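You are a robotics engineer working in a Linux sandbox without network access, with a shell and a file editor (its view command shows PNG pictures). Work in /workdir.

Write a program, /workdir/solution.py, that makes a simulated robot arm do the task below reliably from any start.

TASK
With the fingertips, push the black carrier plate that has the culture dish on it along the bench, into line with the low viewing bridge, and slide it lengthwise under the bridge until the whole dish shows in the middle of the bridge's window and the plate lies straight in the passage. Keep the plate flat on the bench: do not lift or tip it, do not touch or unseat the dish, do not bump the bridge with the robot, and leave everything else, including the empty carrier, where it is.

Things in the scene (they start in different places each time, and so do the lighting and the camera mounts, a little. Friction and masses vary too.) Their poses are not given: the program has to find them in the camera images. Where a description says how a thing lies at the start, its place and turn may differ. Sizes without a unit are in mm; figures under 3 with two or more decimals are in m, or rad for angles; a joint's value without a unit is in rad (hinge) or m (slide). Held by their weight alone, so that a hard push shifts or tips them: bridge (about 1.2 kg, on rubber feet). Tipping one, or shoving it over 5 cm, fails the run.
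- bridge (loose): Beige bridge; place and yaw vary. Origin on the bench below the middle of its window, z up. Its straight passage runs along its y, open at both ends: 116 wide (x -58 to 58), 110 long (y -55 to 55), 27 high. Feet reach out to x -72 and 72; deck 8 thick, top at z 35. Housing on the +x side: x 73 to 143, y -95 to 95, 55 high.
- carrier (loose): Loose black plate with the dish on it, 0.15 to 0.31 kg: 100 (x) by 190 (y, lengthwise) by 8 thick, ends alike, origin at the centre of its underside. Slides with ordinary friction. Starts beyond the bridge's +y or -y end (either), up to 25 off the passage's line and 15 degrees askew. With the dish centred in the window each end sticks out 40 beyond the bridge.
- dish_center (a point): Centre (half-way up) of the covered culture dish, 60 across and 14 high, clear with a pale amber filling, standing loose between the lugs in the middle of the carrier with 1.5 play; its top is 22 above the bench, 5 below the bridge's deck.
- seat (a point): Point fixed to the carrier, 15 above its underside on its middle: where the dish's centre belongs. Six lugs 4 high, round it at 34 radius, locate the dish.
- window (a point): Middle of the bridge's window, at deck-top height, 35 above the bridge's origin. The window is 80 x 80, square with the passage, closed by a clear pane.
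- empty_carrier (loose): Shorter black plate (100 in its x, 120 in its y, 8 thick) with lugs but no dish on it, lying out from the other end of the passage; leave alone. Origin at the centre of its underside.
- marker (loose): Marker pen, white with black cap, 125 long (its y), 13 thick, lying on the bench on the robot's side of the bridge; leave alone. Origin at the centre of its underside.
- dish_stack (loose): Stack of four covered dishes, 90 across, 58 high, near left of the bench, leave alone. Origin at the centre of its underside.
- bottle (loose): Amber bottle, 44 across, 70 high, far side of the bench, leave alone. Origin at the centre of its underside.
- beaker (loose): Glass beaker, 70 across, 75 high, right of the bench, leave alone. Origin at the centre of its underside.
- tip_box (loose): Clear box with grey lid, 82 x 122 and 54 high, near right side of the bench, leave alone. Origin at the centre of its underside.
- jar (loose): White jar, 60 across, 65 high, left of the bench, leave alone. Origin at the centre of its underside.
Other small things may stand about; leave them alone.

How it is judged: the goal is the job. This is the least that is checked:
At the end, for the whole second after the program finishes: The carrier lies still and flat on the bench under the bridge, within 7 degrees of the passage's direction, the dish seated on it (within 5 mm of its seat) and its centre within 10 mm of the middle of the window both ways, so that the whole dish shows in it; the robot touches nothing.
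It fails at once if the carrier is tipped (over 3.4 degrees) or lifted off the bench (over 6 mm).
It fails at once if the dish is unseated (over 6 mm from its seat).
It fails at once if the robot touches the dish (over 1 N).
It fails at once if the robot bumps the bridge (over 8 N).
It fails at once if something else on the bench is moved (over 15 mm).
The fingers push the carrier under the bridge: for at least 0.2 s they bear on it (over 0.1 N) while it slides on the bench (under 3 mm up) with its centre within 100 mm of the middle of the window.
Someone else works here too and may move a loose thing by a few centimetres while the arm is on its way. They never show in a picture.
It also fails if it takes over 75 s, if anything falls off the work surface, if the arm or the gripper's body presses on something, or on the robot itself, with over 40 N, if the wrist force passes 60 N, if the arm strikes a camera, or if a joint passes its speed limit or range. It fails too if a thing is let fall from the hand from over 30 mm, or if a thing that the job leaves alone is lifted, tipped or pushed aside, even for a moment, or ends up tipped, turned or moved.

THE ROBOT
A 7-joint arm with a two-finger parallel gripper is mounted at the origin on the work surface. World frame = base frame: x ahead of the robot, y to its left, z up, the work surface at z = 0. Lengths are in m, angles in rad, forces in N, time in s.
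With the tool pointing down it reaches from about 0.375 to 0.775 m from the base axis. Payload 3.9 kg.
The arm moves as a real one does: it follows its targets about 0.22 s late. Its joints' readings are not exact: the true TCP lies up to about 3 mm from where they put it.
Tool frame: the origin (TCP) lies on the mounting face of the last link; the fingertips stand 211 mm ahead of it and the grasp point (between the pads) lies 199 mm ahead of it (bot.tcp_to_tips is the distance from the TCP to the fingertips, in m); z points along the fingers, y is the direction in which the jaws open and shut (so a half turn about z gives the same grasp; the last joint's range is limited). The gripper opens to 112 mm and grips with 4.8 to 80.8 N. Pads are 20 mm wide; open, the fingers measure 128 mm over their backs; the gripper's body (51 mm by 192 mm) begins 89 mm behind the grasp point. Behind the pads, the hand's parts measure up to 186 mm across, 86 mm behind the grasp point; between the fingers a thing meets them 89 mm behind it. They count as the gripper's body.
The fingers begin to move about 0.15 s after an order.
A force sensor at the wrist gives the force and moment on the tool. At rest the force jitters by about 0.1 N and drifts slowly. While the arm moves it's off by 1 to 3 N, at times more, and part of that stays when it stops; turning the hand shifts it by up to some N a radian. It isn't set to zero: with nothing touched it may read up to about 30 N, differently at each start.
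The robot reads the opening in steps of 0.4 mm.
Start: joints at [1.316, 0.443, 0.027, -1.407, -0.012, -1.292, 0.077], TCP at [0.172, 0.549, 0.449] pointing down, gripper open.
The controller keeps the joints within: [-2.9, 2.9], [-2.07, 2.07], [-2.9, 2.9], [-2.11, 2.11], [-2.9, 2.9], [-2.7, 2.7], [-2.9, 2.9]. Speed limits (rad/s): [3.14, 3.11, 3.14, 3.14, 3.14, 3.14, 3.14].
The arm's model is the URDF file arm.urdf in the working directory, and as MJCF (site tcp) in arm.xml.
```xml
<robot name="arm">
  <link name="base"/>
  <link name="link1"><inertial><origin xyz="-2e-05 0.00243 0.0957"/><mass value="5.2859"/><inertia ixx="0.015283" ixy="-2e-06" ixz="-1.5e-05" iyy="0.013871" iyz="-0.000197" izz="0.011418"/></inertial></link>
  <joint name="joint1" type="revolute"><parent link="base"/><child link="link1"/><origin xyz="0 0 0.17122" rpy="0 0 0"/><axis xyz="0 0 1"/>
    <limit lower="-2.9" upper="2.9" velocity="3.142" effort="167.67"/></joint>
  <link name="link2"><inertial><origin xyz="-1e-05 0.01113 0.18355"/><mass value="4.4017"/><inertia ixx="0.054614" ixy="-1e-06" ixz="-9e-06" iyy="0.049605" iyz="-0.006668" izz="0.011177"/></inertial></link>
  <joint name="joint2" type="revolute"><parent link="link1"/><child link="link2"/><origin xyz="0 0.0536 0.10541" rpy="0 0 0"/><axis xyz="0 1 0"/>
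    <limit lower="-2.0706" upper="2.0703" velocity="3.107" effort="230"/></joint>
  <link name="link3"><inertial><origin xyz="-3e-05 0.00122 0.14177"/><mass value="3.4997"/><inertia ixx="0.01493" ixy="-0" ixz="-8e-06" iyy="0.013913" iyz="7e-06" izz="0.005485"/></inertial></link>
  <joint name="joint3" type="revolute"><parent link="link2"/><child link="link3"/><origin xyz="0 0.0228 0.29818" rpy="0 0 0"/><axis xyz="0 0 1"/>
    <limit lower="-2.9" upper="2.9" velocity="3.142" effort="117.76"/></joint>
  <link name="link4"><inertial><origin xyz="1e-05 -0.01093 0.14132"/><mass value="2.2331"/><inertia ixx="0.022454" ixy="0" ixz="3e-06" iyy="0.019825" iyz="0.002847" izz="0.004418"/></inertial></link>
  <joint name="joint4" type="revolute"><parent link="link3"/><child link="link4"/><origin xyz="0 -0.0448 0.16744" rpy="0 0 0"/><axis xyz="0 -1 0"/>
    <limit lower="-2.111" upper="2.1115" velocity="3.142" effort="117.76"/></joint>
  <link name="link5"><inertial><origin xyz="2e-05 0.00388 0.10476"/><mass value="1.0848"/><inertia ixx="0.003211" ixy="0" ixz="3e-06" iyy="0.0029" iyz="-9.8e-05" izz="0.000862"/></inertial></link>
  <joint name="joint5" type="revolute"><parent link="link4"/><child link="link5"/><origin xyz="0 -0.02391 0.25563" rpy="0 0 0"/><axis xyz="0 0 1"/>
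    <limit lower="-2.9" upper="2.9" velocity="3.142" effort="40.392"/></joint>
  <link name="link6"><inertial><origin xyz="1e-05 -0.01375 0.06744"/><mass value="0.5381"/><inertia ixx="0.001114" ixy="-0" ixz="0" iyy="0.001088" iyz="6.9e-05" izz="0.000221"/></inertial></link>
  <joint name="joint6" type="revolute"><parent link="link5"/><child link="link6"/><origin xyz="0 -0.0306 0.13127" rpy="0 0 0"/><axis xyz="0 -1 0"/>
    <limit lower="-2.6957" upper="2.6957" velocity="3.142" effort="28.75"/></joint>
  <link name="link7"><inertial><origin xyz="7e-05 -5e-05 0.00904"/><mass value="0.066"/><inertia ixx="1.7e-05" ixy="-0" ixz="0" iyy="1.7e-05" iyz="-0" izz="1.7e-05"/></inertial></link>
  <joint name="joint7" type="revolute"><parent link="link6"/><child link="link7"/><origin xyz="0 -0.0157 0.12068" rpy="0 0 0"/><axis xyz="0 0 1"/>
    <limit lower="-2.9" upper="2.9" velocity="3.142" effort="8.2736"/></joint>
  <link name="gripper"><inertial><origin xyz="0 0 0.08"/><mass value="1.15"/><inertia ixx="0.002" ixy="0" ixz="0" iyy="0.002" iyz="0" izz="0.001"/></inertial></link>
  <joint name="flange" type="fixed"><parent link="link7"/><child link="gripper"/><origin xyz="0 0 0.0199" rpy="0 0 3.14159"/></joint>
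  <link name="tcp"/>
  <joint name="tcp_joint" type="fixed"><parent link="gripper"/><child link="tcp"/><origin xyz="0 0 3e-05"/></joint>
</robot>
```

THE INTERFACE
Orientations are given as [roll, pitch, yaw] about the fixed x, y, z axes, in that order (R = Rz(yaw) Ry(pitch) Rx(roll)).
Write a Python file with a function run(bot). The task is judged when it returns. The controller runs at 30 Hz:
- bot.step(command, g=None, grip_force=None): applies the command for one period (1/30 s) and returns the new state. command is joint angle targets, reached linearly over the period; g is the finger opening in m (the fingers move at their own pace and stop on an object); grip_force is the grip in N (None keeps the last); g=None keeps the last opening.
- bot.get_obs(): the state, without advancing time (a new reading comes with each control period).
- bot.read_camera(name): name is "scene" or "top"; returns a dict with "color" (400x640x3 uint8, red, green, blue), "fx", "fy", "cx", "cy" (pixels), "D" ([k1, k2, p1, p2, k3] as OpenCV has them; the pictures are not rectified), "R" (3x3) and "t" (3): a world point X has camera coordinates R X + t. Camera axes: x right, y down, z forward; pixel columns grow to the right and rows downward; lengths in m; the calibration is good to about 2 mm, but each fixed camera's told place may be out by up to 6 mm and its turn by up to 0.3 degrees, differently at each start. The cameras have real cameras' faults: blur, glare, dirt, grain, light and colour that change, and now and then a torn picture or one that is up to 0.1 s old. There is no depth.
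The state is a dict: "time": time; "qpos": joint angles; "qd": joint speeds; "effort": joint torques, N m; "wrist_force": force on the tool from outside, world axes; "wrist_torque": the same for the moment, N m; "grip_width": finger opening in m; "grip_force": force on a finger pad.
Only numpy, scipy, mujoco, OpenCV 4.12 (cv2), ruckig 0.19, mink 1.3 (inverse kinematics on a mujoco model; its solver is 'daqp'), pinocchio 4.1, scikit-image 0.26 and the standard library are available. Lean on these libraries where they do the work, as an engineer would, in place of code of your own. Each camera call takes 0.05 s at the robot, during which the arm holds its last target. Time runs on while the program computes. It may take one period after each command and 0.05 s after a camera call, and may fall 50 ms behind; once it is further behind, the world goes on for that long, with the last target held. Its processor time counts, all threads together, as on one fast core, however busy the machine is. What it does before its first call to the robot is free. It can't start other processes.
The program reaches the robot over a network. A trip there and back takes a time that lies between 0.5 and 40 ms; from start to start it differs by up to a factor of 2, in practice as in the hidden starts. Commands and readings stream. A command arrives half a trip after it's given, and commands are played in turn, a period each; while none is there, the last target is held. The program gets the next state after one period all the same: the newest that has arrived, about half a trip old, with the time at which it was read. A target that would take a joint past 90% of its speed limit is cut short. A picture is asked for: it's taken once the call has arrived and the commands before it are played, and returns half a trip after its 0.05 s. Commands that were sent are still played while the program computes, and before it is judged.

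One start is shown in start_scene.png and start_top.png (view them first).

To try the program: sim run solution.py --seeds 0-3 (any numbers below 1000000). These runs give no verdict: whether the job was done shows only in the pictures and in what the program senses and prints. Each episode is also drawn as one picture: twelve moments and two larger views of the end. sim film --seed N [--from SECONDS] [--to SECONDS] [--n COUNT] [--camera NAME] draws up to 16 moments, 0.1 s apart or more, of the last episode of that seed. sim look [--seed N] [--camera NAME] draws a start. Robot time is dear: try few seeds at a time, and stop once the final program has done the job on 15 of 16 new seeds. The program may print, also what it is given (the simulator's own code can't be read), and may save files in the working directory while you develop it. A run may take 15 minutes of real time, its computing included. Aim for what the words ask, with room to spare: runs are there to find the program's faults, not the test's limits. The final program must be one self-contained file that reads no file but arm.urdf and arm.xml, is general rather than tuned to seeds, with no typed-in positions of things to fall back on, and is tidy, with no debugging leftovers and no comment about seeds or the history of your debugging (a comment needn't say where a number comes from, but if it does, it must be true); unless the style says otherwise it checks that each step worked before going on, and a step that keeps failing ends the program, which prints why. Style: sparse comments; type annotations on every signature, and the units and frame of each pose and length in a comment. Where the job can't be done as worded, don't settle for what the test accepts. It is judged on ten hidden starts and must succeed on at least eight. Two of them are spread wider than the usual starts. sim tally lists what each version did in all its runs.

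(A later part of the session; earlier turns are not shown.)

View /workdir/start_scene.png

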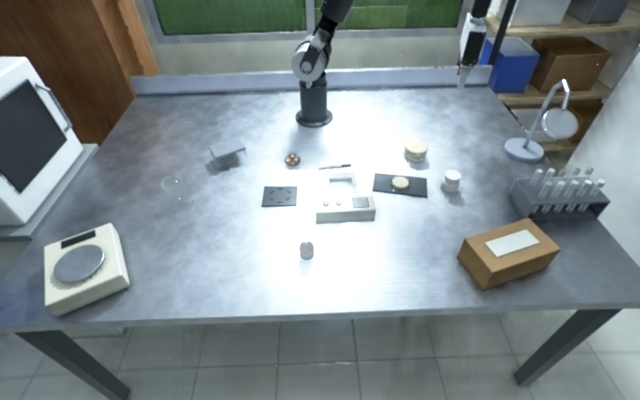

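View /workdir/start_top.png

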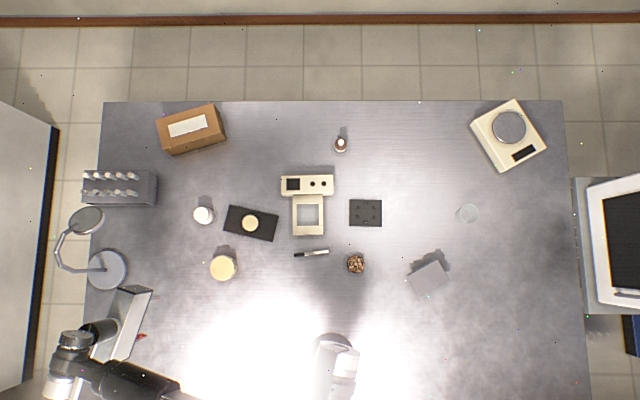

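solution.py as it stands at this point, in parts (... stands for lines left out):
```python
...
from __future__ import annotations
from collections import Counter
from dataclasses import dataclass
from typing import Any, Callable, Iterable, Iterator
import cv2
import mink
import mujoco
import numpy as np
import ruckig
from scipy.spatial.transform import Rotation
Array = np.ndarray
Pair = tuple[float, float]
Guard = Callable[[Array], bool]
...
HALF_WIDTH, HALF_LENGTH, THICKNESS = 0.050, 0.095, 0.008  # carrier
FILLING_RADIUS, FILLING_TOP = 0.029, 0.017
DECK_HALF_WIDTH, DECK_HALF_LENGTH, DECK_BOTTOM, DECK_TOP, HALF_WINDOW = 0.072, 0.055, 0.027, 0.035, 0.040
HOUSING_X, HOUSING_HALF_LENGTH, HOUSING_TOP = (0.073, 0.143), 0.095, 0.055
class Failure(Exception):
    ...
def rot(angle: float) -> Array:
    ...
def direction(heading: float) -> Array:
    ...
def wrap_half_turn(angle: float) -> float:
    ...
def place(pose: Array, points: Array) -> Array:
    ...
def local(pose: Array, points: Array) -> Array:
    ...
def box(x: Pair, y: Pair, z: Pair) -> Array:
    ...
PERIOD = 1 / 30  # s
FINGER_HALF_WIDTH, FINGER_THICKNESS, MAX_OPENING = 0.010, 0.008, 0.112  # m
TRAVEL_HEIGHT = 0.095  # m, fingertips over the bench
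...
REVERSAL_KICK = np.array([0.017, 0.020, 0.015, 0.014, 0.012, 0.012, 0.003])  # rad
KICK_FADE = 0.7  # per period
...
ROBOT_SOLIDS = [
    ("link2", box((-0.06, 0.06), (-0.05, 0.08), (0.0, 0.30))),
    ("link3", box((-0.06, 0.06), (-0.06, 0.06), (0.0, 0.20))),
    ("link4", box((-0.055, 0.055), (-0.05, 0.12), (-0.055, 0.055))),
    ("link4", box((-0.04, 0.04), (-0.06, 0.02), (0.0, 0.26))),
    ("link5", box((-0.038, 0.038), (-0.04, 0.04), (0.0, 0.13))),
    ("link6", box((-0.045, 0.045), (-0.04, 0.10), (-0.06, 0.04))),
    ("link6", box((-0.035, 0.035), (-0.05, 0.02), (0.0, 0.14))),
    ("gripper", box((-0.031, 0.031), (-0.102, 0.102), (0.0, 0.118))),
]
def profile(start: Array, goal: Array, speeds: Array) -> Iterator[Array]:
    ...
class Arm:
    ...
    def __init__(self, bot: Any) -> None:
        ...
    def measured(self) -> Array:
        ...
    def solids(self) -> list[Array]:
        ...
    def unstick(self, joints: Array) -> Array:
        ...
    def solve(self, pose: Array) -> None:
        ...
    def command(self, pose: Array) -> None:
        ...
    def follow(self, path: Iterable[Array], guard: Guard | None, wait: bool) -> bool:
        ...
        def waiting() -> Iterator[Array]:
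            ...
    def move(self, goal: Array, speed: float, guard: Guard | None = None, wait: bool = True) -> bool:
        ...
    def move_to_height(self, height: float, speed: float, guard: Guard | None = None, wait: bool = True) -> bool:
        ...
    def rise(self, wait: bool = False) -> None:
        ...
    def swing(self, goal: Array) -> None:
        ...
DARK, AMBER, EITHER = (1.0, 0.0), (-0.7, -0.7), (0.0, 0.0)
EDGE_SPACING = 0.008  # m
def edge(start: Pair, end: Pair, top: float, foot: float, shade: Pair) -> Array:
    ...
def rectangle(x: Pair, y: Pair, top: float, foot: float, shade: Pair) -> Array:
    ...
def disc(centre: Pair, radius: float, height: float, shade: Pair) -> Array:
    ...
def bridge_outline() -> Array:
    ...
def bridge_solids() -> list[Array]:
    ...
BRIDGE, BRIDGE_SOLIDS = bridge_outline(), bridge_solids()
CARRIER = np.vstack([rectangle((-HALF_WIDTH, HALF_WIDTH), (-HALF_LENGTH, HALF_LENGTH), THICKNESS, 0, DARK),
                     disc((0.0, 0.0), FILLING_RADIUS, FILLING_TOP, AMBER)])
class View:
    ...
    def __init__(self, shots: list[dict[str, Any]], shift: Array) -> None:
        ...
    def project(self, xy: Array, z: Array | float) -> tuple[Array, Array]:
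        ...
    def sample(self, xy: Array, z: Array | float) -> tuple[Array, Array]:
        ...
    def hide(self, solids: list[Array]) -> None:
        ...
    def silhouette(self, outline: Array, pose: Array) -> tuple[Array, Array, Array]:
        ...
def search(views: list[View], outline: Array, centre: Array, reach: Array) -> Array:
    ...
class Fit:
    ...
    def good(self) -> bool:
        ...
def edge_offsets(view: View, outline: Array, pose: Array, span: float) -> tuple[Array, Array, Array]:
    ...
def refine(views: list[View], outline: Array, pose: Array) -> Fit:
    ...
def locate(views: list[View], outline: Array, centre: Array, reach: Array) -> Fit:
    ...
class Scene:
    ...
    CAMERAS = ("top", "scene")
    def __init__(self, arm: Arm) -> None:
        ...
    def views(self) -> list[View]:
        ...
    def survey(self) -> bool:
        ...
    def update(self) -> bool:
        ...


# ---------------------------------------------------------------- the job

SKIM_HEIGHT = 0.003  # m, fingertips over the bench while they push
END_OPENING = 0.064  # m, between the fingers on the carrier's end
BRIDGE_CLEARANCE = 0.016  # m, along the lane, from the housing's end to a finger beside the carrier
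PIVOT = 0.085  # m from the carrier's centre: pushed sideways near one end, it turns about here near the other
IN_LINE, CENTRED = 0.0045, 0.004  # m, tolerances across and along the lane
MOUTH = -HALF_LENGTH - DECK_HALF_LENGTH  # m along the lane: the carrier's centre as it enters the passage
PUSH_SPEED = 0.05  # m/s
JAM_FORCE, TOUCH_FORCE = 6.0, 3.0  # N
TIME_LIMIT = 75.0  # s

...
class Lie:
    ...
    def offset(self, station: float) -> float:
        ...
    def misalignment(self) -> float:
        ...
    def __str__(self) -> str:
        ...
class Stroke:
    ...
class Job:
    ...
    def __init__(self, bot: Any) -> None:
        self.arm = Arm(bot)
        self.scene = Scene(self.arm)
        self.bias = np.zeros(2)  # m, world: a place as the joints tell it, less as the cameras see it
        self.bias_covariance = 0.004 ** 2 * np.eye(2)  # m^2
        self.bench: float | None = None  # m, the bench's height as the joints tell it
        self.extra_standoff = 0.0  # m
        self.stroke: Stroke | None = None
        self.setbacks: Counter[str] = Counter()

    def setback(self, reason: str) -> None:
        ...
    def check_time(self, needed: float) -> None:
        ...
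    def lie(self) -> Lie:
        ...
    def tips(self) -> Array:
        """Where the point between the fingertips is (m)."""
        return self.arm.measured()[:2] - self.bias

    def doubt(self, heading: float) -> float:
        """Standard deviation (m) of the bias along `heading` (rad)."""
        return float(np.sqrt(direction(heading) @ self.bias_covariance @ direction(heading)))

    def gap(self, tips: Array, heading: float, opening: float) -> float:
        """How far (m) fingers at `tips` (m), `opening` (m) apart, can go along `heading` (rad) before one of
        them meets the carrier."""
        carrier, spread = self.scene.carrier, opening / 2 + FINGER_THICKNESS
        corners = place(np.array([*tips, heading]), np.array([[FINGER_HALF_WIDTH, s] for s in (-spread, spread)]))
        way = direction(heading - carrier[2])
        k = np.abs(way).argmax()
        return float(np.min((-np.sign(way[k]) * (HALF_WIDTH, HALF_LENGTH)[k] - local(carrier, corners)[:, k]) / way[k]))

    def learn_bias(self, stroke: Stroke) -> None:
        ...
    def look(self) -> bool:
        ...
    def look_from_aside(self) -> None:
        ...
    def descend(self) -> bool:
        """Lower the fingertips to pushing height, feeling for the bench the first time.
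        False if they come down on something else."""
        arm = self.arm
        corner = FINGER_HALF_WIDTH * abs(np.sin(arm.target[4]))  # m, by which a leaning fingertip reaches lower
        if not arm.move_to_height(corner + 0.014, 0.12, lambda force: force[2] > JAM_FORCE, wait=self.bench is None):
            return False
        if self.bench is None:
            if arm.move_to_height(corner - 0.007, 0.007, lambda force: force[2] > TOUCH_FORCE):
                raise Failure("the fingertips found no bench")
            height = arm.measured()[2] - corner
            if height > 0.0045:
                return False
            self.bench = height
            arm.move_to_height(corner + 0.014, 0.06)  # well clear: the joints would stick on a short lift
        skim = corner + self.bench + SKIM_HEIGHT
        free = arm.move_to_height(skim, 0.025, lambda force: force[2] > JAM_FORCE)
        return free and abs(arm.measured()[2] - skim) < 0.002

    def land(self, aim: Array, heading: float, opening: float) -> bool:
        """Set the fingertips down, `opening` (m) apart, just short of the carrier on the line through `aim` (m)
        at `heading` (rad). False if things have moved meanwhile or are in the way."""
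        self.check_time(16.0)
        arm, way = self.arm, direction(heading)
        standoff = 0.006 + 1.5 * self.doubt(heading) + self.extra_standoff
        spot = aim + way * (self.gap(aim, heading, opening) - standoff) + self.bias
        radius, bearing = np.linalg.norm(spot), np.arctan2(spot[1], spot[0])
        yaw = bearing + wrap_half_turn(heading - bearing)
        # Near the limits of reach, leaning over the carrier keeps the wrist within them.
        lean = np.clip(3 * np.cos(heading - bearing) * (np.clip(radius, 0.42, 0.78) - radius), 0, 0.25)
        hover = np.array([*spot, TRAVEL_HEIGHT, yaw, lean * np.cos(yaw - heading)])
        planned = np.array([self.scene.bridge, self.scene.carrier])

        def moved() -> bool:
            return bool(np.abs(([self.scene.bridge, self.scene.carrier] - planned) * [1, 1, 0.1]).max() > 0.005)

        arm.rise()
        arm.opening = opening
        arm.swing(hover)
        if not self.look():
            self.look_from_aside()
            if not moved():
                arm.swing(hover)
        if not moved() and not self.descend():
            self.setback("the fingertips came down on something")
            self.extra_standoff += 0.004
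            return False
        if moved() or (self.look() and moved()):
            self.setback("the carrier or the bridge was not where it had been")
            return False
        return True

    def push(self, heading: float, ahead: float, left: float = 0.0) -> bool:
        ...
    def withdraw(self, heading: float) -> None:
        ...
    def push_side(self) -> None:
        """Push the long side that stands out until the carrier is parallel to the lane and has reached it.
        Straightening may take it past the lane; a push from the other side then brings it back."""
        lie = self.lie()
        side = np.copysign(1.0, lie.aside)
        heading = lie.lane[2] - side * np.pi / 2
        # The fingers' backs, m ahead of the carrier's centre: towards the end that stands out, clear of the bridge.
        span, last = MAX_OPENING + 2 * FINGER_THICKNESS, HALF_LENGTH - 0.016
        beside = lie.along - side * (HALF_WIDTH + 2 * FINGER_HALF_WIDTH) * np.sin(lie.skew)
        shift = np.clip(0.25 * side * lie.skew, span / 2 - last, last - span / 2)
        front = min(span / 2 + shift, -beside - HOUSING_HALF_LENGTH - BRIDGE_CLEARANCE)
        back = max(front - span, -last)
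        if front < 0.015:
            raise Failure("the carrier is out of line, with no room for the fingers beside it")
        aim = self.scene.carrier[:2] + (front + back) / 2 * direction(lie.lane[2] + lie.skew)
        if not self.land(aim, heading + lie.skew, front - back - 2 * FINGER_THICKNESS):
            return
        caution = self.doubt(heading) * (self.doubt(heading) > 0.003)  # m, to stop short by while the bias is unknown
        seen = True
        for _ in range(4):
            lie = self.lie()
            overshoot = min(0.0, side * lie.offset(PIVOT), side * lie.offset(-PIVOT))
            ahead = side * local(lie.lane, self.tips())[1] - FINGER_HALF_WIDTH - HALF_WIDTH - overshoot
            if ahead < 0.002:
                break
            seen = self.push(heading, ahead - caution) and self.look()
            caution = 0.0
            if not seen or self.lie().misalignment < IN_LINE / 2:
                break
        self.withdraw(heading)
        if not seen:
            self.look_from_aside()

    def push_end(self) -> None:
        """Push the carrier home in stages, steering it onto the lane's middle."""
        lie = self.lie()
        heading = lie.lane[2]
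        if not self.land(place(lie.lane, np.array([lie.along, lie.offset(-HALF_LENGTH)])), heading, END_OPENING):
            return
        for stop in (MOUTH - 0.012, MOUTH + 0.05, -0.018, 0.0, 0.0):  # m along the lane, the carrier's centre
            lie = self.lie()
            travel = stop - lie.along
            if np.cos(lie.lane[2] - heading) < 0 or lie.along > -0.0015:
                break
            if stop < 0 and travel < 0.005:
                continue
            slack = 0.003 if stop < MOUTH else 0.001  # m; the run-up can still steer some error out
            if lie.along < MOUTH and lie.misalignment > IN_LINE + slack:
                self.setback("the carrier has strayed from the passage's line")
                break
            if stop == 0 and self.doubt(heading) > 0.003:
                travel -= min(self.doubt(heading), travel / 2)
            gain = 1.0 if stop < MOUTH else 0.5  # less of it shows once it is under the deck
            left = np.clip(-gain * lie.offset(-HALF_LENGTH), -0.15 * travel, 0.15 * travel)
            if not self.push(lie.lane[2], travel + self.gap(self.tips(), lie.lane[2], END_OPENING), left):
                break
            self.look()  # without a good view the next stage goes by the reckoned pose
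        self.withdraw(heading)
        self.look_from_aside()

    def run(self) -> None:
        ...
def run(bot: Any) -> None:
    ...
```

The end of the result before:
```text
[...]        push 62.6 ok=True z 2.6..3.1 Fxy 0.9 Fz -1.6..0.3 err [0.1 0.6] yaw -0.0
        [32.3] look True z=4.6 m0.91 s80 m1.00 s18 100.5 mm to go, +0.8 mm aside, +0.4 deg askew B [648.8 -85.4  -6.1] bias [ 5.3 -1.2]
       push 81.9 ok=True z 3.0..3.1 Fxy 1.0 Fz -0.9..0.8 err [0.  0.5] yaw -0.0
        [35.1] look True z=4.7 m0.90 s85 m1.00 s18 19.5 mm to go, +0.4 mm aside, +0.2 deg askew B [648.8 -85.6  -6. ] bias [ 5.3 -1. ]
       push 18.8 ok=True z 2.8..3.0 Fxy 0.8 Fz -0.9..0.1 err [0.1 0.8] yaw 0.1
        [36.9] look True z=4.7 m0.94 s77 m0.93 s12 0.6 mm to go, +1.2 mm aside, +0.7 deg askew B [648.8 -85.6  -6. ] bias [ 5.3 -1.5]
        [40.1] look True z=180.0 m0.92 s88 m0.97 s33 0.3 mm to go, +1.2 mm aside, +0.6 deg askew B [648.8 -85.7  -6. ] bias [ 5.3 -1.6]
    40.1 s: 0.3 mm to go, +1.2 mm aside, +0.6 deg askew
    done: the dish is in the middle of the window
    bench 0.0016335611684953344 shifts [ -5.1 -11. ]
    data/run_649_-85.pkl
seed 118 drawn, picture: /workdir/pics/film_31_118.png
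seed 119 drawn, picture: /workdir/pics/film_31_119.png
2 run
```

```bash
cd /workdir; python3 - <<'E'
s=open('solution.py').read()
def rep(a,b):
    global s
    assert s.count(a)==1,a
    s=s.replace(a,b)
rep("0.004 ** 2 * np.eye(2)  # m^2","np.diag([0.005, 0.0033]) ** 2  # m^2")
rep("standoff = 0.006 + 1.5","standoff = 0.004 + 1.5")
rep("self.extra_standoff += 0.004","self.extra_standoff += 0.006")
rep("corner + 0.014, 0.12, lambda force: force[2] > JAM_FORCE, wait=self.bench is None):","corner + 0.014, 0.12, lambda force: force[2] > JAM_FORCE):")
rep("arm.move_to_height(skim, 0.025,","arm.move_to_height(skim, 0.015,")
rep("PIVOT = 0.085","PIVOT = 0.075")
rep('''        beside = lie.along - side * (HALF_WIDTH + 2 * FINGER_HALF_WIDTH) * np.sin(lie.skew)
''','''        beside = lie.along + max(0.0, -side * (HALF_WIDTH + 2 * FINGER_HALF_WIDTH) * np.sin(lie.skew))
''')
rep('''            seen = self.push(heading, ahead - caution) and self.look()
''','''            # The fingers go lengthwise with the turning side, so that the carrier's centre does not.
            lengthwise = np.clip(HALF_WIDTH * lie.skew, -ahead / 2, ahead / 2)
            seen = self.push(heading, ahead - caution, lengthwise) and self.look()
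''')
rep("caution = self.doubt(heading) * (self.doubt(heading) > 0.003)  # m, to stop short by while the bias is unknown","caution = self.caution(heading)")
rep('''            if stop == 0 and self.doubt(heading) > 0.003:
                travel -= min(self.doubt(heading), travel / 2)
''','''            if stop == 0:
                travel -= min(self.caution(heading), travel / 2)
''')
rep('''    def gap(self''','''    def caution(self, heading: float) -> float:
        """How far (m) a push along `heading` (rad) should stop short while the bias that way is unknown."""
        return self.doubt(heading) if self.doubt(heading) > 0.003 else 0.0

    def gap(self''')
rep("if ahead < 0.002:","if ahead < 0.002:") 
rep("self.push(heading, ahead - caution, lengthwise)","self.push(heading, ahead - min(caution, ahead / 2), lengthwise)")
open('solution.py','w').write(s)
E
cat > f_move.py <<'E'

_sv=Scene.survey
def sv(s):
    ok=_sv(s); s.carrier=s.carrier+[.03,-.035,.2]; s.bridge=s.bridge+[-.025,.03,-.1]; return ok
Scene.survey=sv
E
cat > f_blind.py <<'E'

_up=Scene.update
def up2(s):
    return _up(s) if s.arm.measured()[2]>.15 else False
Scene.update=up2
E
cat > f_bias.py <<'E'

_sv=Scene.survey
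def sv(s):
    ok=_sv(s); s.shifts+=[-.012,.011]; s.update(); return ok
Scene.survey=sv
E
for f in move blind bias; do cat solution.py f_$f.py hooks.py > dbg_$f.py; done
(sim run dbg_move.py --seeds 119-119; sim run dbg_blind.py --seeds 118-118; sim run dbg_bias.py --seeds 4-4) | cut -c1-150
```

```text
seed 119: ran (43.78 s, 2.82 s of it while the program computed)
  peaks (forces smoothed over 0.04 s; joint_speed as a share of its limit): {'wrist_N': 5.38, 'joint_speed': 0.41}
  printed:
        [2.1] look True z=238.1 m0.91 s81 m1.00 s62 190.9 mm to go, +13.3 mm aside, -13.8 deg askew B [648.9 -85.4  -6.1] bias [0. 0.]
    2.1 s: 138.9 mm to go, +61.3 mm aside, +3.4 deg askew
        [4.9] look True z=95.0 m0.91 s82 m1.00 s47 190.9 mm to go, +13.3 mm aside, -13.8 deg askew B [648.8 -85.4  -6.1] bias [0. 0.]
    the carrier or the bridge was not where it had been
    4.9 s: 190.9 mm to go, +13.3 mm aside, -13.8 deg askew
        [7.7] look True z=95.2 m0.90 s80 m1.00 s38 190.9 mm to go, +13.4 mm aside, -13.9 deg askew B [648.9 -85.5  -6.1] bias [0. 0.]
        [14.1] look True z=4.7 m0.91 s78 m1.00 s14 190.8 mm to go, +13.4 mm aside, -13.7 deg askew B [648.9 -85.4  -6.1] bias [0. 0.]
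       push 28.1 ok=True z 1.4..3.0 Fxy 1.2 Fz -0.7..0.8 err [ 0.1 -0.7] yaw -0.2
        [15.9] look True z=4.6 m0.90 s81 m1.00 s12 184.7 mm to go, -4.5 mm aside, -0.4 deg askew B [648.9 -85.4  -6.1] bias [0. 0.]
    17.2 s: 184.7 mm to go, -4.5 mm aside, -0.4 deg askew
        [19.0] look True z=95.0 m0.91 s81 m1.00 s33 184.9 mm to go, -5.3 mm aside, +0.1 deg askew B [648.9 -85.5  -6.1] bias [ 4.3 -0.2]
        [22.2] look True z=4.6 m0.93 s82 m1.00 s34 184.6 mm to go, -5.4 mm aside, +0.1 deg askew B [648.9 -85.4  -6.1] bias [ 4.3 -0.2]
       push 10.4 ok=True z 2.7..3.1 Fxy 0.7 Fz -0.7..0.5 err [-0.6 -0. ] yaw -0.0
        [23.6] look True z=4.6 m0.91 s81 m1.00 s31 185.2 mm to go, -1.1 mm aside, +0.4 deg askew B [648.9 -85.4  -6.1] bias [ 4.3 -0.2]
    24.9 s: 185.2 mm to go, -1.1 mm aside, +0.4 deg askew
        [27.4] look True z=95.0 m0.91 s82 m1.00 s63 185.2 mm to go, -0.8 mm aside, +0.4 deg askew B [648.9 -85.5  -6.1] bias [ 5.  -0.3]
        [30.6] look True z=4.7 m0.91 s81 m1.00 s41 185.2 mm to go, -0.8 mm aside, +0.4 deg askew B [648.9 -85.5  -6.1] bias [ 5.  -0.3]
       push 32.6 ok=True z 2.1..3.2 Fxy 0.8 Fz -1.5..0.7 err [0.2 0.5] yaw -0.0
        [32.4] look True z=4.7 m0.91 s80 m0.95 s26 163.3 mm to go, +0.4 mm aside, +0.6 deg askew B [648.9 -85.4  -6.1] bias [ 5.  -0.3]
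       push 62.7 ok=True z 2.7..3.1 Fxy 1.1 Fz -1.7..0.1 err [0.1 0.7] yaw -0.0
        [34.8] look True z=4.6 m0.91 s80 m1.00 s19 100.9 mm to go, +0.7 mm aside, +0.4 deg askew B [648.8 -85.4  -6.1] bias [ 4.9 -1. ]
       push 82.2 ok=True z 2.7..3.1 Fxy 1.0 Fz -0.8..1.2 err [0.  0.2] yaw -0.1
        [37.6] look True z=4.7 m0.90 s86 m1.00 s18 19.1 mm to go, +0.6 mm aside, +0.2 deg askew B [648.8 -85.6  -6. ] bias [ 4.9 -1.1]
       push 18.7 ok=True z 2.6..3.1 Fxy 1.0 Fz -0.9..0.5 err [0.3 0.6] yaw 0.1
        [39.2] look True z=4.6 m0.93 s77 m0.96 s14 0.8 mm to go, +1.0 mm aside, +0.6 deg askew B [648.8 -85.6  -6. ] bias [ 4.8 -1.5]
        [42.3] look True z=180.0 m0.92 s88 m0.97 s33 0.5 mm to go, +0.9 mm aside, +0.6 deg askew B [648.8 -85.7  -6. ] bias [ 4.8 -1.8]
    42.3 s: 0.5 mm to go, +0.9 mm aside, +0.6 deg askew
    done: the dish is in the middle of the window
    bench 0.0016252062874549666 shifts [ -5.1 -11. ]
    data/run_649_-85.pkl
seed 119 drawn, picture: /workdir/pics/film_32_119.png
1 run
seed 118: ran (53.88 s, 2.14 s of it while the program computed)
  peaks (forces smoothed over 0.04 s; joint_speed as a share of its limit): {'wrist_N': 15.78, 'joint_speed': 0.54}
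  printed:
        [2.1] look True z=238.1 m0.97 s59 m1.00 s48 197.7 mm to go, +3.0 mm aside, +12.3 deg askew B [467.7 -30.8  -5.1] bias [0. 0.]
    2.1 s: 197.7 mm to go, +3.0 mm aside, +12.3 deg askew
        [5.4] look False z=95.0 197.7 mm to go, +3.0 mm aside, +12.3 deg askew B [467.7 -30.8  -5.1] bias [0. 0.]
        [7.4] look True z=180.0 m1.00 s59 m0.99 s48 197.6 mm to go, +3.6 mm aside, +12.0 deg askew B [467.4 -30.8  -4.8] bias [0. 0.]
        [14.9] look False z=3.8 197.6 mm to go, +3.6 mm aside, +12.0 deg askew B [467.4 -30.8  -4.8] bias [0. 0.]
       push 25.9 ok=True z 2.4..3.5 Fxy 1.2 Fz -0.6..0.5 err [-0.7 -0.4] yaw -0.1
        [16.4] look False z=4.1 187.3 mm to go, -23.5 mm aside, +12.0 deg askew B [467.4 -30.8  -4.8] bias [0. 0.]
        [19.7] look True z=180.0 m1.00 s59 m0.98 s45 200.9 mm to go, -8.1 mm aside, +3.4 deg askew B [467.4 -30.8  -4.9] bias [0. 0.]
    19.7 s: 200.9 mm to go, -8.1 mm aside, +3.4 deg askew
        [21.6] look False z=95.2 200.9 mm to go, -8.1 mm aside, +3.4 deg askew B [467.4 -30.8  -4.9] bias [ 3.3 -0.1]
        [23.8] look True z=180.0 m1.00 s58 m0.98 s45 201.0 mm to go, -8.4 mm aside, +3.5 deg askew B [467.3 -30.8  -4.9] bias [ 3.3 -0.1]
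        [28.4] look False z=3.8 201.0 mm to go, -8.4 mm aside, +3.5 deg askew B [467.3 -30.8  -4.9] bias [ 3.3 -0.1]
       push 15.6 ok=True z 2.5..3.2 Fxy 1.5 Fz -1.4..0.3 err [ 0.3 -0.1] yaw 0.0
        [29.5] look False z=3.7 204.1 mm to go, +4.5 mm aside, +3.5 deg askew B [467.3 -30.8  -4.9] bias [ 3.3 -0.1]
        [32.8] look True z=180.0 m0.99 s59 m1.00 s47 200.6 mm to go, +0.3 mm aside, +0.5 deg askew B [467.4 -30.9  -5. ] bias [ 3.3 -0.1]
    32.8 s: 200.6 mm to go, +0.3 mm aside, +0.5 deg askew
        [35.1] look False z=95.3 200.6 mm to go, +0.3 mm aside, +0.5 deg askew B [467.4 -30.9  -5. ] bias [ 3.4 -0.1]
        [37.1] look True z=180.0 m1.00 s59 m1.00 s47 200.7 mm to go, +0.5 mm aside, +0.4 deg askew B [467.4 -30.9  -4.9] bias [ 3.4 -0.1]
        [41.3] look False z=3.8 200.7 mm to go, +0.5 mm aside, +0.4 deg askew B [467.4 -30.9  -4.9] bias [ 3.4 -0.1]
       push 48.1 ok=True z 2.5..3.2 Fxy 1.5 Fz -0.8..0.6 err [-0.3 -0.9] yaw -0.1
        [42.9] look False z=3.8 162.9 mm to go, +0.7 mm aside, +0.4 deg askew B [467.4 -30.9  -4.9] bias [ 3.4 -0.1]
       push 62.0 ok=True z 2.7..3.2 Fxy 0.9 Fz -1.5..0.5 err [0.4 0.7] yaw 0.1
        [45.3] look False z=3.5 99.2 mm to go, +0.7 mm aside, +0.4 deg askew B [467.4 -30.9  -4.9] bias [ 3.4 -0.1]
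       push 82.0 ok=True z 2.7..3.4 Fxy 1.9 Fz -1.1..1.5 err [0.4 0.7] yaw 0.2
        [48.1] look False z=3.5 17.2 mm to go, +0.7 mm aside, +0.4 deg askew B [467.4 -30.9  -4.9] bias [ 3.4 -0.1]
       push 14.4 ok=True z 2.8..3.2 Fxy 0.8 Fz -0.3..0.5 err [ 0.  -0.6] yaw 0.0
        [49.0] look False z=3.7 4.2 mm to go, +0.7 mm aside, +0.4 deg askew B [467.4 -30.9  -4.9] bias [ 3.4 -0.1]
       push 1.5 ok=True z 3.0..3.1 Fxy 0.3 Fz 0.3..0.9 err [-0.  -0.4] yaw -0.0
        [49.5] look False z=3.7 2.5 mm to go, +0.7 mm aside, +0.4 deg askew B [467.4 -30.9  -4.9] bias [ 3.4 -0.1]
        [52.4] look True z=180.0 m0.99 s58 m0.90 s22 2.7 mm to go, -4.5 mm aside, +0.3 deg askew B [467.2 -31.2  -4.9] bias [ 3.4 -0.1]
    52.4 s: 2.7 mm to go, -4.5 mm aside, +0.3 deg askew
    done: the dish is in the middle of the window
    bench 0.000626014151544313 shifts [ 1.2 -3.6]
    data/run_468_-31.pkl
seed 118 drawn, picture: /workdir/pics/film_33_118.png
1 run
seed 4: ran (62.33 s, 3.84 s of it while the program computed)
  peaks (forces smoothed over 0.04 s; joint_speed as a share of its limit): {'wrist_N': 9.77, 'joint_speed': 0.27}
  printed:
        [2.2] look True z=238.1 m0.99 s86 m1.00 s57 204.1 mm to go, -18.6 mm aside, -9.2 deg askew B [514.  111.4  -7.3] bias [0. 0.]
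        [2.8] look True z=238.1 m0.99 s86 m1.00 s56 204.2 mm to go, -18.6 mm aside, -9.2 deg askew B [501.9 122.4  -7.3] bias [0. 0.]
    2.8 s: 204.2 mm to go, -18.6 mm aside, -9.2 deg askew
        [6.3] look True z=95.0 m0.99 s88 m1.00 s24 204.5 mm to go, -18.6 mm aside, -9.2 deg askew B [501.8 122.5  -7.3] bias [0. 0.]
    the fingertips came down on something
    8.9 s: 204.5 mm to go, -18.6 mm aside, -9.2 deg askew
        [10.6] look True z=94.9 m0.99 s87 m1.00 s26 204.3 mm to go, -18.7 mm aside, -9.2 deg askew B [501.8 122.4  -7.3] bias [0. 0.]
    the fingertips came down on something
    13.3 s: 204.3 mm to go, -18.7 mm aside, -9.2 deg askew
        [15.6] look True z=95.0 m0.99 s88 m1.00 s27 204.2 mm to go, -18.6 mm aside, -9.3 deg askew B [501.8 122.5  -7.3] bias [0. 0.]
        [22.4] look True z=4.1 m0.99 s73 m0.96 s18 204.0 mm to go, -16.3 mm aside, -8.9 deg askew B [501.6 122.5  -7.3] bias [0. 0.]
       push 39.5 ok=True z 2.6..3.2 Fxy 1.0 Fz -1.0..0.7 err [0.4 0.1] yaw -0.1
        [24.4] look True z=4.1 m1.00 s80 m0.96 s12 205.8 mm to go, +17.6 mm aside, +0.8 deg askew B [501.7 122.5  -7.3] bias [0. 0.]
       push 23.5 ok=True z 2.8..3.2 Fxy 0.8 Fz -1.8..0.0 err [ 0.8 -0.3] yaw 0.1
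        [26.0] look True z=4.2 m0.99 s81 m1.00 s12 206.9 mm to go, +42.0 mm aside, +1.2 deg askew B [501.8 122.4  -7.3] bias [0. 0.]
       push 24.6 ok=True z 2.9..3.1 Fxy 0.7 Fz -1.6..0.0 err [ 0.7 -0. ] yaw -0.0
        [27.6] look True z=4.1 m0.99 s82 m1.00 s12 208.1 mm to go, +66.3 mm aside, +0.7 deg askew B [501.8 122.4  -7.3] bias [0. 0.]
       push 23.7 ok=True z 2.8..3.1 Fxy 0.7 Fz -1.7..0.1 err [ 0.7 -0.3] yaw -0.0
        [29.3] look True z=4.2 m1.00 s86 m1.00 s13 208.7 mm to go, +91.2 mm aside, -0.0 deg askew B [502.  122.4  -7.3] bias [0. 0.]
    30.5 s: 208.7 mm to go, +91.2 mm aside, -0.0 deg askew
        [32.4] look True z=95.0 m0.99 s84 m0.85 s26 210.0 mm to go, +90.4 mm aside, +1.2 deg askew B [502.1 122.4  -7.3] bias [0. 0.]
        [35.6] look True z=6.6 m0.99 s88 m0.86 s27 210.2 mm to go, +90.2 mm aside, +1.0 deg askew B [502.  122.5  -7.4] bias [0. 0.]
       push 109.4 ok=True z 4.2..6.0 Fxy 1.7 Fz -1.7..2.0 err [-0.9  0.1] yaw -0.0
        [39.1] look True z=7.2 m1.00 s82 m0.97 s27 209.2 mm to go, +26.7 mm aside, +0.4 deg askew B [501.8 122.4  -7.3] bias [0. 0.]
       push 5.0 ok=True z 3.8..6.2 Fxy 1.2 Fz -0.1..2.2 err [-0.2  0.1] yaw 0.0
        [40.5] look True z=6.5 m0.99 s82 m0.95 s26 208.9 mm to go, +21.8 mm aside, +0.6 deg askew B [501.8 122.3  -7.3] bias [0. 0.]
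    41.8 s: 208.9 mm to go, +21.8 mm aside, +0.6 deg askew
        [43.3] look True z=94.9 m1.00 s83 m0.97 s28 208.7 mm to go, +20.9 mm aside, +0.8 deg askew B [501.9 122.5  -7.3] bias [0. 0.]
        [46.5] look True z=5.4 m1.00 s85 m0.97 s30 208.6 mm to go, +21.0 mm aside, +0.8 deg askew B [501.9 122.4  -7.3] bias [0. 0.]
       push 40.2 ok=True z 3.7..4.4 Fxy 1.3 Fz -0.8..0.4 err [-0.5 -0. ] yaw -0.0
        [48.6] look True z=5.7 m1.00 s84 m0.97 s26 208.9 mm to go, +21.7 mm aside, +0.7 deg askew B [502.1 122.4  -7.3] bias [0. 0.]
       push 5.4 ok=True z 3.6..5.0 Fxy 0.6 Fz -0.4..0.6 err [-0.4 -0. ] yaw -0.0
        [50.0] look True z=5.2 m1.00 s83 m0.98 s26 208.8 mm to go, +21.7 mm aside, +0.6 deg askew B [502.  122.3  -7.3] bias [0. 0.]
    51.3 s: 208.8 mm to go, +21.7 mm aside, +0.6 deg askew
        [52.6] look True z=94.9 m1.00 s84 m0.97 s27 208.8 mm to go, +20.7 mm aside, +0.8 deg askew B [501.8 122.5  -7.3] bias [0. 0.]
        [55.7] look True z=5.4 m0.99 s84 m0.98 s31 208.7 mm to go, +20.8 mm aside, +0.8 deg askew B [501.9 122.5  -7.3] bias [0. 0.]
       push 39.9 ok=True z 3.8..4.5 Fxy 0.7 Fz -0.7..0.3 err [-0.5 -0. ] yaw -0.0
        [57.9] look True z=5.9 m1.00 s84 m0.96 s26 208.8 mm to go, +21.6 mm aside, +0.8 deg askew B [502.  122.4  -7.3] bias [0. 0.]
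       push 5.4 ok=True z 2.9..5.0 Fxy 0.7 Fz -0.5..0.4 err [-0.3 -0. ] yaw -0.0
        [59.3] look True z=5.3 m1.00 s84 m0.95 s26 208.8 mm to go, +21.7 mm aside, +0.8 deg askew B [502.  122.3  -7.3] bias [0. 0.]
    60.5 s: 208.8 mm to go, +21.7 mm aside, +0.8 deg askew
    stopped: out of time
    bench 0.0011449339018723692 shifts [-26.3  22.3]
    data/run_514_111.pkl
seed 4 drawn, picture: /workdir/pics/film_34_4.png
1 run
```

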